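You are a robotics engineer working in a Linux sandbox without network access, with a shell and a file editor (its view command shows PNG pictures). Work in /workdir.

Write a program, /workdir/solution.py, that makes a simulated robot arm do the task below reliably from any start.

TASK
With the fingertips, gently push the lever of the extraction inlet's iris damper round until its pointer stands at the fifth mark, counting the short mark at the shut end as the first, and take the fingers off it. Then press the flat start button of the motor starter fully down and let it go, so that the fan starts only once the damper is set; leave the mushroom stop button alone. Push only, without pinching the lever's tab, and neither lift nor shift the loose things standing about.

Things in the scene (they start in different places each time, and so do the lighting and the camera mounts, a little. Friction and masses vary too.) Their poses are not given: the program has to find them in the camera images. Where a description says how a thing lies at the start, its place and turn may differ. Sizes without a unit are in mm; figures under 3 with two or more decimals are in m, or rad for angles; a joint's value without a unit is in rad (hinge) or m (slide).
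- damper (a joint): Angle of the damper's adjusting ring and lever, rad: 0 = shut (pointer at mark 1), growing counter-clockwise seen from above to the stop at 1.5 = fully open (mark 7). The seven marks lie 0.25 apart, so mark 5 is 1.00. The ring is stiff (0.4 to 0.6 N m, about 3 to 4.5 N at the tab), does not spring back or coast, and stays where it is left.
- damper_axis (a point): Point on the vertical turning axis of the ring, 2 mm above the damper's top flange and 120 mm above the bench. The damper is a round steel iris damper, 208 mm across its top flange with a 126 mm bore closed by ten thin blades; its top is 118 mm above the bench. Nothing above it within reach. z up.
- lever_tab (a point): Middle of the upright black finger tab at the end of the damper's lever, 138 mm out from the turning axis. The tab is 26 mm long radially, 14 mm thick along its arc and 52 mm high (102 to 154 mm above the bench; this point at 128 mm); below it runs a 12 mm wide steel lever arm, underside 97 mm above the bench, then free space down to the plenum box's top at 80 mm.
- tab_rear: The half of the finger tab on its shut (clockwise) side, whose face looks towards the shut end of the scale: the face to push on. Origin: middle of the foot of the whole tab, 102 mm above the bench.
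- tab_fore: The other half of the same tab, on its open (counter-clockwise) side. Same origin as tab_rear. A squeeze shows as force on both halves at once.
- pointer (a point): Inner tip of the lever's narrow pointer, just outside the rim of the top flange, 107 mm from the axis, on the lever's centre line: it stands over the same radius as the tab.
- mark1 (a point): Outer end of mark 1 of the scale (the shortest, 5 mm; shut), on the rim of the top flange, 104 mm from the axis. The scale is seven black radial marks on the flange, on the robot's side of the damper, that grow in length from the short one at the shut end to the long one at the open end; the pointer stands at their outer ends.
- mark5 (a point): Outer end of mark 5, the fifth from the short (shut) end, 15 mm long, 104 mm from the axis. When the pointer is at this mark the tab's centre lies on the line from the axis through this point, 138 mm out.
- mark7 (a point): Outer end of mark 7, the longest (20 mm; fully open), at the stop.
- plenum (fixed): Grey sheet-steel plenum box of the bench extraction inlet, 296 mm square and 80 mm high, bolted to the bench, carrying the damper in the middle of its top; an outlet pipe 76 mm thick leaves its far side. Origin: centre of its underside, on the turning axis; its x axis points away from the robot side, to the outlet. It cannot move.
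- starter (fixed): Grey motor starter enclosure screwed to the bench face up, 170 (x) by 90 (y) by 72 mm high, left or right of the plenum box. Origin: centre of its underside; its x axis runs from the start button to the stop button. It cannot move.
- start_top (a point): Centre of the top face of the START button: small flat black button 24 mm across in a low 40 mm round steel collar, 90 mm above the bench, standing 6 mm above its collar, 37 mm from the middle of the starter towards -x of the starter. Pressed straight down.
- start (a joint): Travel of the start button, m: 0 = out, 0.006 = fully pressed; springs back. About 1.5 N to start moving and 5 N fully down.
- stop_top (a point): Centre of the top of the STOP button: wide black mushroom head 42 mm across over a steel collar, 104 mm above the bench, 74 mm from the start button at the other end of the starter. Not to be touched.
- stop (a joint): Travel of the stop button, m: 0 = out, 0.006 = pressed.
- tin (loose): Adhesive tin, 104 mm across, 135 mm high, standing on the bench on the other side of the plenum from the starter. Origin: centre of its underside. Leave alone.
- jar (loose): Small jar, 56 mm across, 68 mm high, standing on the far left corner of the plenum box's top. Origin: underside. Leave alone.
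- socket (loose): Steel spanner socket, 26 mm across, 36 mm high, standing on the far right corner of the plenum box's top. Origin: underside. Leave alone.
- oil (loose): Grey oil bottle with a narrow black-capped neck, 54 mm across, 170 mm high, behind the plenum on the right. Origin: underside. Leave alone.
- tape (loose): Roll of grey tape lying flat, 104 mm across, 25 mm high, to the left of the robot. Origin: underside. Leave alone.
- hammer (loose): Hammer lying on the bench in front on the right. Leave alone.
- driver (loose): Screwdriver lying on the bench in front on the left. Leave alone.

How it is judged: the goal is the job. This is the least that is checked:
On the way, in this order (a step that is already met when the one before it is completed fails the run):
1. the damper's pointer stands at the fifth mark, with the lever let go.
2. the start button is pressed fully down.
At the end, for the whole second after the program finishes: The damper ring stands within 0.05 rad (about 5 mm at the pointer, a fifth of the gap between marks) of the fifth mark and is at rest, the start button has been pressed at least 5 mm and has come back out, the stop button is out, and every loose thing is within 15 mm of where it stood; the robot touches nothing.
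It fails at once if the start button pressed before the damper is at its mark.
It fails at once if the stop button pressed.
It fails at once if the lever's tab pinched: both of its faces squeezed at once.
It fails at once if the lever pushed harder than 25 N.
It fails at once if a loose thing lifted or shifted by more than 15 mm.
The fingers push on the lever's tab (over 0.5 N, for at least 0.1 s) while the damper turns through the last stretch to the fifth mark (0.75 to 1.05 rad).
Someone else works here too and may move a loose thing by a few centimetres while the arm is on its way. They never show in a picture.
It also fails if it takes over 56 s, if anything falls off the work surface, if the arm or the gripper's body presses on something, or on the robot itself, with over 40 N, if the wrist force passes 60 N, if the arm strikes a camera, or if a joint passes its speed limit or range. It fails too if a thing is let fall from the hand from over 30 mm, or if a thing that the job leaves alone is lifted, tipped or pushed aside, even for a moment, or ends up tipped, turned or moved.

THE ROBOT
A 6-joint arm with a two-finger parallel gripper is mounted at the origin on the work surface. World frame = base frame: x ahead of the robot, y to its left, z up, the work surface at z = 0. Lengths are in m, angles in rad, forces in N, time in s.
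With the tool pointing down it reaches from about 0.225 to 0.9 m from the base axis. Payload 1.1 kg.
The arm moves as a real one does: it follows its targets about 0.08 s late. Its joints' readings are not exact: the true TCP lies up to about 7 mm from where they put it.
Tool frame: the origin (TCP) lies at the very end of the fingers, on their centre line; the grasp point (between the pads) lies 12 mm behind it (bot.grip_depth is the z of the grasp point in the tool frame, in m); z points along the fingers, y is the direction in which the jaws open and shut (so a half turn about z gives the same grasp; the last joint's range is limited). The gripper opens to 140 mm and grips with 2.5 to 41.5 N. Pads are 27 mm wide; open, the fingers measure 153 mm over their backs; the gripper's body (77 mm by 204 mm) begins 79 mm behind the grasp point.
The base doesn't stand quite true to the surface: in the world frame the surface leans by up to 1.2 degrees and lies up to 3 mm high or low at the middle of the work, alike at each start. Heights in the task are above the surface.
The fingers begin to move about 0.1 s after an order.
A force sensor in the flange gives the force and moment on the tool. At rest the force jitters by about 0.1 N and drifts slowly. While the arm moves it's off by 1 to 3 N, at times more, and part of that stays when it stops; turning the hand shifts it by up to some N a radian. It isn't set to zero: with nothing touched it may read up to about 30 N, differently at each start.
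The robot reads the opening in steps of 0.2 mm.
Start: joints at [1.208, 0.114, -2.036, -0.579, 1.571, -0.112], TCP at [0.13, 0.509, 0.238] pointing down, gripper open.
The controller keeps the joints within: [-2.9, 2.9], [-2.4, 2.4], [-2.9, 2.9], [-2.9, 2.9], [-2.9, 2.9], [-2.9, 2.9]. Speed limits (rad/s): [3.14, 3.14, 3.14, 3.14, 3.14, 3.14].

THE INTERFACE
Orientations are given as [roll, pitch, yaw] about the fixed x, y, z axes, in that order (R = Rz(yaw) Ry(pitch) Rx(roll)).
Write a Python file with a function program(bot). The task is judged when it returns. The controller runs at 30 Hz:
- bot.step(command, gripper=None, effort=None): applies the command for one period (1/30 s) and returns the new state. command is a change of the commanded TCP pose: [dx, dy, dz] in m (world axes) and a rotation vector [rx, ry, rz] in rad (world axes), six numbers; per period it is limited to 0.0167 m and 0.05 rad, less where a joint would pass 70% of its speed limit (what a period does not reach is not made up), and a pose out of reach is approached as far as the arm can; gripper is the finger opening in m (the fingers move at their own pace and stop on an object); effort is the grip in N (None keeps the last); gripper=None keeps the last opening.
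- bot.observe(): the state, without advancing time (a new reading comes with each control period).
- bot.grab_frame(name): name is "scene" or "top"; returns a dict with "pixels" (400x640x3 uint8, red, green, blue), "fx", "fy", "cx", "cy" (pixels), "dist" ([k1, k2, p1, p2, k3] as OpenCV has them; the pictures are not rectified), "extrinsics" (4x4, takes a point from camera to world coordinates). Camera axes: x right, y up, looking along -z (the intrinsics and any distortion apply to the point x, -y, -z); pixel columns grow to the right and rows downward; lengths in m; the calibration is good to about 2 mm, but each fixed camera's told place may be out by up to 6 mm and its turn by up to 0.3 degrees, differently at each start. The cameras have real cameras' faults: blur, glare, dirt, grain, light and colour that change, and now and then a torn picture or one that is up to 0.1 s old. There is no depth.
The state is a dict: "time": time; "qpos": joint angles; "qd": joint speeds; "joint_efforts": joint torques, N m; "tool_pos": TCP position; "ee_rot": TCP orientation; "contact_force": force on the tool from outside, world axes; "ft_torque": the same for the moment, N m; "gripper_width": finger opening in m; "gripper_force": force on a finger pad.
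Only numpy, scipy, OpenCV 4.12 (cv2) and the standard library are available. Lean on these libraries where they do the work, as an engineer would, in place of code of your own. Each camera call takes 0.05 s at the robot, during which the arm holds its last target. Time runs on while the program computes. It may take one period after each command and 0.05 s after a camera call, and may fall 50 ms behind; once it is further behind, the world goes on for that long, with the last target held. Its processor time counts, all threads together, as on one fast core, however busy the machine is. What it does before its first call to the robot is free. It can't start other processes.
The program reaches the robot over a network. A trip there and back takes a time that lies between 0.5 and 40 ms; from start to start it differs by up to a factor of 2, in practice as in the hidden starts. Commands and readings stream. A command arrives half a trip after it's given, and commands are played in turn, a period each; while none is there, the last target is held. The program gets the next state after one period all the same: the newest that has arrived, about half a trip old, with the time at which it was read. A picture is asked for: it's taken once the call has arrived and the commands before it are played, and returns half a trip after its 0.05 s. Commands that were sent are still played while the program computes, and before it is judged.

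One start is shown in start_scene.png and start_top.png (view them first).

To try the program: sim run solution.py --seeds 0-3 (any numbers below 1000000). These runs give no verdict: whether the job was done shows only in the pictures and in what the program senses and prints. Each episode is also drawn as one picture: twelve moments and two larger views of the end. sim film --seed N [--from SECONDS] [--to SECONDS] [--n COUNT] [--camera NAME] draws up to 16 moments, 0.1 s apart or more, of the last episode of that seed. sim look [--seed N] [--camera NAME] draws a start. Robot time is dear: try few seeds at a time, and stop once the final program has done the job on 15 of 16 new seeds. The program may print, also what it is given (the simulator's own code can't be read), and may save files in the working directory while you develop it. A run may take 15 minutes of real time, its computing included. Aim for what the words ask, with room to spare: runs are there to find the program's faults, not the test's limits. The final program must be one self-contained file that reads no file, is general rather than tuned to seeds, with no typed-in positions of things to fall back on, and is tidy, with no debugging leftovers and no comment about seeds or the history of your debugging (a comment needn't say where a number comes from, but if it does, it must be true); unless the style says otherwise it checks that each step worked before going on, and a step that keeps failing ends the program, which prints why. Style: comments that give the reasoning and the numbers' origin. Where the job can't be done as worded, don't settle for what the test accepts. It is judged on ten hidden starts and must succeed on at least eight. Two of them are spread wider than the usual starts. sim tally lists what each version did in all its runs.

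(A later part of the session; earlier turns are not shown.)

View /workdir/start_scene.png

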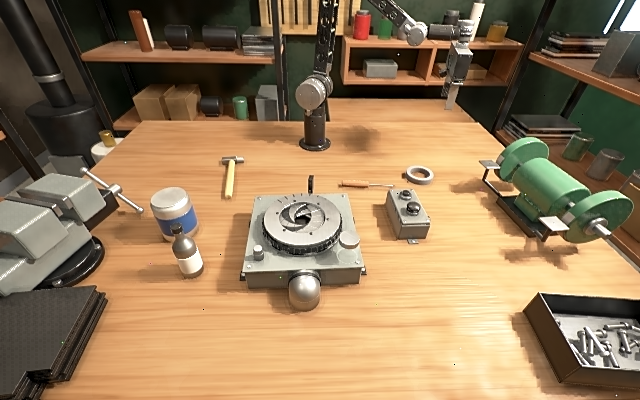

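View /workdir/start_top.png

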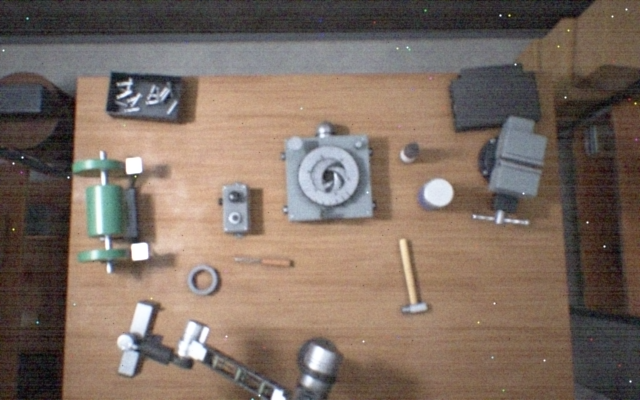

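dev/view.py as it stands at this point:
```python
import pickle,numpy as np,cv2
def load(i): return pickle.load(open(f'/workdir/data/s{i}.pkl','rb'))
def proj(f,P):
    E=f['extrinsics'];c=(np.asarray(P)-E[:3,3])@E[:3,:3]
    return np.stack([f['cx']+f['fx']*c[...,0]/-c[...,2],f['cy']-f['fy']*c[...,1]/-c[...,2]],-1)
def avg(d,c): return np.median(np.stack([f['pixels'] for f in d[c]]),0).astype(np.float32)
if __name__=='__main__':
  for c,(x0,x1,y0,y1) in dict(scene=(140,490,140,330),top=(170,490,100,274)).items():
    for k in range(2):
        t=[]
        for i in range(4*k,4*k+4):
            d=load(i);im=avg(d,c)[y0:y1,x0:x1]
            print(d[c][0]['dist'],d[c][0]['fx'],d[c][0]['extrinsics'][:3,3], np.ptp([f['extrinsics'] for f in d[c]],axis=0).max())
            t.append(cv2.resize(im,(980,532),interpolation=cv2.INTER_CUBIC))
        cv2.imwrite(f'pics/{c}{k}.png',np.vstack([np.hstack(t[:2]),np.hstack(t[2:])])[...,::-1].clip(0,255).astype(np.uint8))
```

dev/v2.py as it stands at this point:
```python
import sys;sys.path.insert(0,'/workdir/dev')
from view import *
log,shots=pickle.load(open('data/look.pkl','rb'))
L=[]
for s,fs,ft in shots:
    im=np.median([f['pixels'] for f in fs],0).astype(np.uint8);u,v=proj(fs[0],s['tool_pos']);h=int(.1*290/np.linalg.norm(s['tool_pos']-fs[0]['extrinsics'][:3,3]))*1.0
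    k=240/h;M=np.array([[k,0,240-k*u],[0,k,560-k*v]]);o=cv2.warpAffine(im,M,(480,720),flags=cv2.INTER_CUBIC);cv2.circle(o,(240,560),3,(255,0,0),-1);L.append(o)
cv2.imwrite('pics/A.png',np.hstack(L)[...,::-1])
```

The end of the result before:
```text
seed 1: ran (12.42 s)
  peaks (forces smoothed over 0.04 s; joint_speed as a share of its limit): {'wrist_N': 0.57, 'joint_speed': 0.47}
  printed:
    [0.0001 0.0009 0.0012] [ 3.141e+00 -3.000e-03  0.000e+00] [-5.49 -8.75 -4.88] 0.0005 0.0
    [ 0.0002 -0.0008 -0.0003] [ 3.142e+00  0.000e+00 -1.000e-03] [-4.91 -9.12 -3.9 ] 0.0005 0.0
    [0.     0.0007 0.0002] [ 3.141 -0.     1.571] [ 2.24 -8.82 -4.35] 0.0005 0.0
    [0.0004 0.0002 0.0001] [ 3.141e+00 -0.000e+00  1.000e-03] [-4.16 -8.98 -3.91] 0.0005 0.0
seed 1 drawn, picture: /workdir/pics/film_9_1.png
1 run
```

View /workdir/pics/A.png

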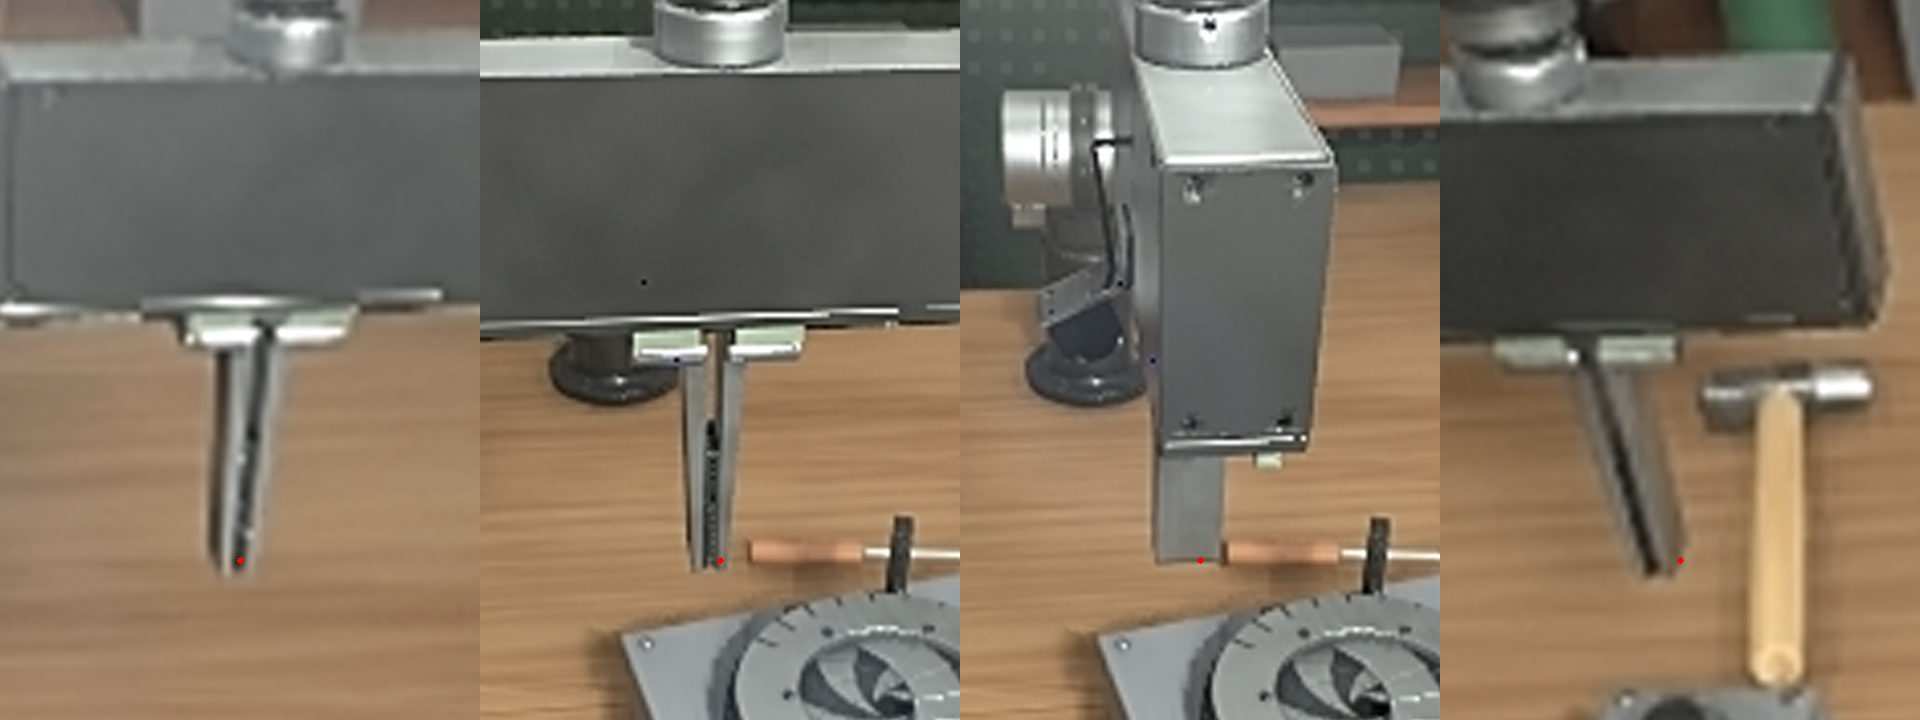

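```bash
cd /workdir; cat > dev/vision.py <<'E'
"""Set the iris damper to its fifth mark, then press the starter's START button.

Plan
  1. Find the plenum and the starter in the top camera, then fit their known
     shapes in the sharper scene camera and read the damper's scale there.
  2. Push the tab with the back of the shut fingers (shut fingers cannot pinch),
     in strokes.  After each stroke the fingers back off and the lever is read
     against the scale in the same camera, so that camera and arm errors cancel.
  3. Sight the fingertips over the START button, feel for its top, press it to
     its stop and check the stroke with the force sensor.

Units are m, rad, N and s.  Sizes are from the task description unless a comment
says otherwise.
"""
import itertools

import cv2
import numpy as np
from scipy import ndimage, optimize
from scipy.spatial.transform import Rotation

cv2.setNumThreads(1)

# Damper.  Lever angles are counted from the shut end, as on the scale.
PLENUM_SIZE, PLENUM_Z = (0.296, 0.296), 0.080
FLANGE_R, BORE_R, FLANGE_Z = 0.104, 0.063, 0.118
MARK_ANGLES = 0.25 * np.arange(7)
MARK_LENGTHS = np.linspace(0.005, 0.020, 7)
GOAL = MARK_ANGLES[4]
TAB_R, TAB_LENGTH, TAB_THICKNESS, TAB_Z = 0.138, 0.026, 0.014, (0.102, 0.154)
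# Measured in rectified scene pictures: mark 4 faces the plenum's robot side, and
# six dark screws sit on the flange, one of them between marks 5 and 6.
SHUT_BEARING = np.pi - MARK_ANGLES[3]
SCREW_R, SCREW_ANGLES = 0.073, 1.05 + np.arange(6) * np.pi / 3

# Starter.
STARTER_SIZE, STARTER_Z = (0.170, 0.090), 0.072
START_X, START_R, START_Z, START_TRAVEL = -0.037, 0.012, 0.090, 0.006
COLLAR_R, COLLAR_Z = 0.020, 0.084
STOP_X, STOP_R, STOP_Z = 0.037, 0.021, 0.104

# Shut fingers: 27 mm wide and 153 - 140 mm thick at the tips.  In close-up
# pictures each back flares by about 4.5 mm over the lowest 80 mm.
FINGER_WIDTH, FINGER_THICKNESS, FINGER_FLARE = 0.027, 0.013, 0.055


class Failure(Exception):
    """A step did not work, and going on would be unsafe or pointless."""


# ---------------------------------------------------------------- geometry

def place(points, pose):
    """Points of a thing's own frame in the world, for its pose (x, y, yaw)."""
    c, s = np.cos(pose[2]), np.sin(pose[2])
    return np.asarray(points) @ [[c, s, 0], [-s, c, 0], [0, 0, 1]] + [pose[0], pose[1], 0]


def polar(radius, angle, z):
    return np.stack(np.broadcast_arrays(radius * np.cos(angle), radius * np.sin(angle), z), -1)


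def segments(loop):
    """A closed polyline as an array of (start, end) pairs."""
    return np.stack([loop, np.roll(loop, -1, axis=0)], 1)


def circle(x, radius, z, count):
    return segments(polar(radius, np.arange(count) * 2 * np.pi / count, z) + [x, 0, 0])


def corners(size, z):
    return np.array([[i * size[0] / 2, j * size[1] / 2, z]
                     for i, j in ((-1, -1), (1, -1), (1, 1), (-1, 1))])


def rectangle(size, z, step):
    return segments(np.vstack([np.linspace(a, b, int(np.linalg.norm(b - a) / step), endpoint=False)
                               for a, b in segments(corners(size, z))]))


def maximise(score, guess, steps, reach):
    """Best of a grid (guess +- reach * steps), polished by Nelder-Mead."""
    guess, steps = np.asarray(guess, float), np.asarray(steps, float)

    def cost(k):
        return -score(guess + steps * k)

    k = np.array(min(itertools.product(*(range(-n, n + 1) for n in reach)), key=cost), float)
    simplex = np.vstack([k, k + 0.5 * np.eye(len(k))])
    best = optimize.minimize(cost, k, method="Nelder-Mead",
                             options=dict(initial_simplex=simplex, xatol=0.03, fatol=1.0))
    return guess + steps * best.x, -best.fun


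# ------------------------------------------------------------------ vision

class View:
    """A still picture from one camera, with its calibration."""

    def __init__(self, frames):
        # The mean of the middle values drops torn pictures and averages out grain.
        stack = np.sort([f["pixels"] for f in frames], axis=0)
        trim = len(frames) // 3
        self.rgb = stack[trim:len(frames) - trim].mean(0, dtype=np.float32)
        f = frames[0]
        self.K = np.array([[f["fx"], 0, f["cx"]], [0, f["fy"], f["cy"]], [0, 0, 1]])
        if np.any(f["dist"]):
            self.rgb = cv2.undistort(self.rgb, self.K, np.asarray(f["dist"], float))
        extrinsics = np.asarray(f["extrinsics"])
        self.origin = extrinsics[:3, 3]
        self.axes = extrinsics[:3, :3] * [1, -1, -1]  # OpenCV's camera axes
        # On a log scale an edge is as strong in shadow as in light; the offset
        # keeps the grain in black areas from counting.
        self.log = np.log(cv2.GaussianBlur(self.rgb, (0, 0), 0.6) + 20)
        self.tone = self.log.mean(2)
        # Highest for grey things, low for the orange wood.
        self.greyness = self.log[..., 2] - self.log[..., 0]

    def project(self, points):
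        p = (points - self.origin) @ self.axes @ self.K.T
        return p[..., :2] / p[..., 2:]

    def point_at(self, pixel, z):
        """Where the line of sight through a pixel reaches height z."""
        ray = self.axes @ np.linalg.solve(self.K, [*pixel, 1])
        return self.origin + ray * (z - self.origin[2]) / ray[2]

    @staticmethod
    def sample(image, pixels):
        pixels = np.asarray(pixels, np.float32)
        values = cv2.remap(image, pixels.reshape(-1, pixels.shape[-2], 2), None, cv2.INTER_CUBIC,
                           borderMode=cv2.BORDER_REPLICATE)
        return values.reshape(pixels.shape[:-1] + image.shape[2:])

    def across(self, image, ends):
        """Right minus left side of each pixel segment, one pixel away from it."""
        along = ends[:, 1] - ends[:, 0]
        normal = along[:, ::-1] * [-1, 1] / np.linalg.norm(along, axis=1, keepdims=True)
        right, left = self.sample(image, ends.mean(1) + [normal, -normal])
        return right - left

    def edge_score(self, edges):
        """Mean colour step across 3D segments, 0 to 1; saturates so glints can't dominate."""
        step = np.linalg.norm(self.across(self.log, self.project(edges)), axis=1)
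        return np.mean(step / (step + 0.4))


def grey_boxes(top, size, z, yaws, allowed, count):
    """The most likely poses of a grey box on the wood, to about 10 mm."""
    cell, band = 0.006, 0.02
    x, y = np.meshgrid(np.arange(0.1, 1.05, cell), np.arange(-0.7, 0.7, cell), indexing="ij")
    plan = top.sample(top.greyness, top.project(np.stack([x, y, np.full_like(x, z)], -1)))
    n = int((np.hypot(*size) / 2 + band) / cell) + 1
    grid = cell * np.moveaxis(np.mgrid[-n:n + 1, -n:n + 1, :1], 0, -1)[:, :, 0]
    scores = []
    for yaw in yaws:
        outside = (abs(place(grid, (0, 0, -yaw))[..., :2]) - np.array(size) / 2).max(-1)
        box, bench = (outside < 0) & (outside > -2 * band), (outside > 0) & (outside < band)
        scores.append(cv2.filter2D(plan, -1, box / box.sum() - bench / bench.sum()))
    best, turn = np.where(allowed(x, y), np.max(scores, 0), -np.inf), np.argmax(scores, 0)
    poses = []
    for _ in range(count):
        i = np.unravel_index(best.argmax(), best.shape)
        poses.append(np.array([x[i], y[i], yaws[turn[i]]]))
        best[np.hypot(x - x[i], y - y[i]) < 0.06] = -np.inf
    return poses


DAMPER_EDGES = np.vstack([rectangle(PLENUM_SIZE, PLENUM_Z, 0.012),
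                          circle(0, FLANGE_R, FLANGE_Z, 72), circle(0, BORE_R, FLANGE_Z, 24)])
STARTER_EDGES = np.vstack([rectangle(STARTER_SIZE, STARTER_Z, 0.008),
                           circle(START_X, START_R, START_Z, 16),
                           circle(START_X, COLLAR_R, COLLAR_Z, 12),
                           circle(STOP_X, STOP_R, STOP_Z - 0.004, 24)])  # rim of the domed head
E
cat > dev/v3.py <<'E'
import sys;sys.path.insert(0,'/workdir/dev')
from view import load
from vision import *
import time
np.set_printoptions(precision=4,suppress=True,linewidth=200)
def crop(v,P,half,size,edges=()):
    u=v.project(np.array(P));h=half*v.K[0,0]/np.linalg.norm(P-v.origin);k=size/2/h
    M=np.array([[k,0,size/2-k*u[0]],[0,k,size/2-k*u[1]]]);o=cv2.warpAffine(v.rgb,M,(size,size),flags=cv2.INTER_CUBIC)
    o=(o*min(2,230/np.percentile(o,97))).clip(0,255).astype(np.uint8)
    for e in edges:
        for p in (v.project(e) if e.shape[-1]==3 else e).reshape(-1,2): cv2.circle(o,tuple(np.round(M@[*p,1]).astype(int)),1,(255,0,0),-1)
    return o
def sheet(n,L,c):
    while len(L)%c: L.append(0*L[0])
    cv2.imwrite(f'/workdir/pics/{n}.png',np.vstack([np.hstack(L[i:i+c]) for i in range(0,len(L),c)])[...,::-1])
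if __name__=='__main__':
  A=[];B=[];pol=[]
  for i in range(8):
    d=load(i);t=time.time();S=View(d['scene'][:9]);T=View(d['top'][:6])
    p=grey_boxes(T,PLENUM_SIZE,PLENUM_Z,np.radians(np.arange(-45,45,4)),lambda x,y:(x>.35)&(abs(y)<.4),1)[0]
    pt,st=maximise(lambda q:T.edge_score(place(DAMPER_EDGES,q)),p,(.004,.004,.03),(3,3,1))
    ps,ss=maximise(lambda q:S.edge_score(place(DAMPER_EDGES,q)),pt,(.004,.003,.03),(7,7,0))
    print(i,p,pt,round(st,3),ps,round(ss,3),ps-pt,time.time()-t)
    A.append(crop(S,np.r_[ps[:2],.1],.21,480,[place(DAMPER_EDGES,ps)]))
    r,a=np.meshgrid(np.arange(.06,.11,.0005),np.arange(-.5,5.8,.004),indexing='ij')
    pol.append(S.sample(S.rgb,S.project(place(polar(r,a+SHUT_BEARING,FLANGE_Z),ps))))
    R=[]
    for c in grey_boxes(T,STARTER_SIZE,STARTER_Z,np.radians(np.arange(-90,90,8)),lambda x,y:(np.hypot(x-p[0],y-p[1])>.18)&(np.hypot(x-p[0],y-p[1])<.65)&(np.hypot(x,y)>.25),3):
      for fl in(0,np.pi):
        qt,st=maximise(lambda q:T.edge_score(place(STARTER_EDGES,q)),c+[0,0,fl],(.004,.004,.06),(2,2,1))
        qs,ss=maximise(lambda q:S.edge_score(place(STARTER_EDGES,q)),qt+np.r_[(ps-pt)[:2],0],(.004,.003,.06),(4,3,0))
        print('    ',qt,round(st,3),qs-qt,round(ss,3));R.append((st+ss,qt,qs))
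    _,qt,qs=max(R,key=lambda r:r[0])
    B+=[crop(S,np.r_[qs[:2],.08],.1,480,[place(STARTER_EDGES,qs)]),crop(T,np.r_[qt[:2],.08],.11,480,[place(STARTER_EDGES,qt)])]
  sheet('A',A,4);sheet('B',B,4);pol.append(np.mean(pol,0));sheet('C',[p.clip(0,255).astype(np.uint8) for p in pol],1)
E
python3 dev/v3.py
```

View /workdir/pics/A.png

View /workdir/pics/B.png

View /workdir/pics/C.png

```text
0 [ 0.562  -0.064  -0.0175] [ 0.5605 -0.0641  0.0125] 0.414 [ 0.5491 -0.0663  0.009 ] 0.497 [-0.0113 -0.0022 -0.0035] 0.32219719886779785
     [ 0.5522 -0.3894  0.368 ] 0.411 [-0.0081 -0.0052  0.0152] 0.448
     [ 0.5515 -0.3882  3.5071] 0.358 [ 0.006   0.0009 -0.0003] 0.413
     [ 0.5106 -0.7103 -1.5452] 0.235 [-0.0281  0.0073 -0.002 ] 0.31
     [ 0.5123 -0.7115  1.553 ] 0.238 [-0.0068 -0.0075 -0.0183] 0.311
     [ 0.8864 -0.5401  0.1419] 0.158 [-0.0213 -0.0062 -0.0122] 0.27
     [ 0.8865 -0.54    3.2755] 0.155 [-0.0063  0.004  -0.0144] 0.275
1 [0.658 0.152 0.192] [0.6615 0.1547 0.1709] 0.438 [0.6722 0.1405 0.1816] 0.532 [ 0.0106 -0.0142  0.0106] 0.25253772735595703
     [ 0.5613 -0.2945 -0.074 ] 0.378 [ 0.013  -0.0164 -0.0162] 0.447
     [ 0.5612 -0.2939  3.0661] 0.315 [ 0.0271 -0.0202 -0.0174] 0.386
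     [0.511  0.6845 0.1225] 0.245 [ 0.0012 -0.0223  0.0368] 0.271
     [0.5116 0.6835 3.1898] 0.256 [-0.002  -0.0172  0.044 ] 0.279
     [ 0.1084  0.4263 -0.057 ] 0.244 [ 0.0288 -0.0269  0.158 ] 0.088
     [0.1103 0.4343 2.971 ] 0.265 [ 0.0326 -0.0438  0.2684] 0.089
2 [ 0.646  -0.064  -0.2269] [ 0.6445 -0.067  -0.2261] 0.473 [ 0.6387 -0.0619 -0.2239] 0.588 [-0.0059  0.0052  0.0022] 0.21497535705566406
     [ 0.5563 -0.3958 -0.2646] 0.382 [-0.0006  0.0059  0.0103] 0.452
     [ 0.5593 -0.3942  2.8595] 0.334 [0.0087 0.0013 0.0273] 0.381
     [0.5199 0.36   0.9482] 0.24 [-0.0254  0.0143  0.0629] 0.262
     [0.507  0.3355 4.2129] 0.23 [-0.0339 -0.0002 -0.0463] 0.343
     [ 0.5183 -0.7035  1.4306] 0.27 [-0.0049  0.0027 -0.0176] 0.29
     [ 0.5168 -0.6997  4.5951] 0.276 [-0.0229  0.0148  0.0369] 0.291
3 [ 0.592  -0.046  -0.2269] [ 0.59   -0.0441 -0.2588] 0.449 [ 0.5931 -0.0375 -0.2624] 0.569 [ 0.003   0.0067 -0.0036] 0.22819852828979492
     [ 0.4553 -0.3687 -0.4769] 0.416 [ 0.0079  0.0061 -0.0237] 0.492
     [ 0.4576 -0.3663  2.6757] 0.357 [ 0.0181  0.0127 -0.0167] 0.428
     [ 0.5166 -0.6721 -1.6839] 0.281 [-0.0127 -0.0033  0.0221] 0.318
     [ 0.5189 -0.6653  1.426 ] 0.283 [ 0.0041  0.0171 -0.0641] 0.284
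     [ 0.8847 -0.5479  0.098 ] 0.166 [-0.0153  0.0099 -0.0297] 0.264
     [ 0.8864 -0.5479  3.2496] 0.17 [-0.0148  0.0153 -0.006 ] 0.252
4 [ 0.67   -0.028  -0.5061] [ 0.67   -0.0292 -0.5245] 0.47 [ 0.6651 -0.032  -0.5139] 0.537 [-0.0048 -0.0029  0.0107] 0.20734214782714844
     [ 0.47   -0.3475 -0.4743] 0.364 [-0.0028 -0.0104 -0.0117] 0.468
     [ 0.4699 -0.3458  2.6548] 0.31 [ 0.0124 -0.006  -0.0042] 0.405
     [0.9309 0.5563 1.8108] 0.373 [ 0.0159  0.0105 -0.0618] 0.408
     [0.913  0.5653 4.7036] 0.355 [-0.0182  0.0081 -0.045 ] 0.335
     [0.5789 0.3659 1.4143] 0.238 [0.0112 0.0009 0.0414] 0.228
     [0.5798 0.3722 4.5495] 0.235 [ 0.0056 -0.0093  0.1661] 0.25
5 [0.586  0.002  0.0524] [0.5874 0.0031 0.0853] 0.451 [ 0.59   -0.0001  0.0889] 0.559 [ 0.0025 -0.0032  0.0036] 0.25977563858032227
     [ 0.3911  0.2907 -0.0426] 0.362 [ 0.0019 -0.0033  0.0235] 0.561
     [0.3929 0.2881 3.1336] 0.302 [ 0.0173 -0.001   0.0167] 0.523
     [0.1033 0.4174 0.0851] 0.239 [0.0182 0.0063 0.0132] 0.121
     [0.1024 0.4187 3.3341] 0.254 [-0.0182  0.0019  0.0549] 0.127
     [ 0.492  -0.3428 -1.1935] 0.202 [ 0.0008  0.0014 -0.0249] 0.274
     [ 0.4953 -0.3508  1.938 ] 0.214 [ 0.0047 -0.0125 -0.0744] 0.295
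6 [ 0.592  -0.142  -0.0873] [ 0.5915 -0.1419 -0.0869] 0.501 [ 0.5954 -0.1394 -0.0872] 0.565 [ 0.0039  0.0025 -0.0003] 0.24334430694580078
     [ 0.5507  0.2578 -0.1122] 0.412 [ 0.0097 -0.0009  0.01  ] 0.447
     [0.5582 0.2579 3.0489] 0.34 [-0.0071  0.0051  0.0048] 0.401
     [ 0.5527 -0.3839 -1.0511] 0.281 [0.0076 0.0103 0.028 ] 0.257
     [ 0.5574 -0.3913  2.1883] 0.264 [ 0.0308  0.0153 -0.1025] 0.318
     [ 0.8853 -0.5429  0.1137] 0.225 [-0.0093 -0.0013 -0.0203] 0.24
     [ 0.8862 -0.5427  3.2425] 0.229 [-0.0128  0.009   0.    ] 0.235
7 [ 0.694   0.116  -0.3665] [ 0.6927  0.1134 -0.3636] 0.47 [ 0.6831  0.1208 -0.3707] 0.576 [-0.0096  0.0074 -0.007 ] 0.2039341926574707
     [ 0.5259 -0.2824 -0.0868] 0.352 [-0.0055  0.0029 -0.018 ] 0.419
     [ 0.5316 -0.2806  3.0634] 0.305 [-0.0021  0.0054  0.0009] 0.389
     [0.9137 0.5838 1.5533] 0.376 [-0.0146  0.012  -0.034 ] 0.354
     [0.9169 0.5649 4.6193] 0.378 [-0.0185  0.0171  0.0397] 0.278
     [ 0.1227  0.4254 -0.1118] 0.201 [-0.0143  0.0149  0.1214] 0.064
     [0.1227 0.4243 3.0187] 0.206 [-0.0142  0.013   0.1311] 0.063
```

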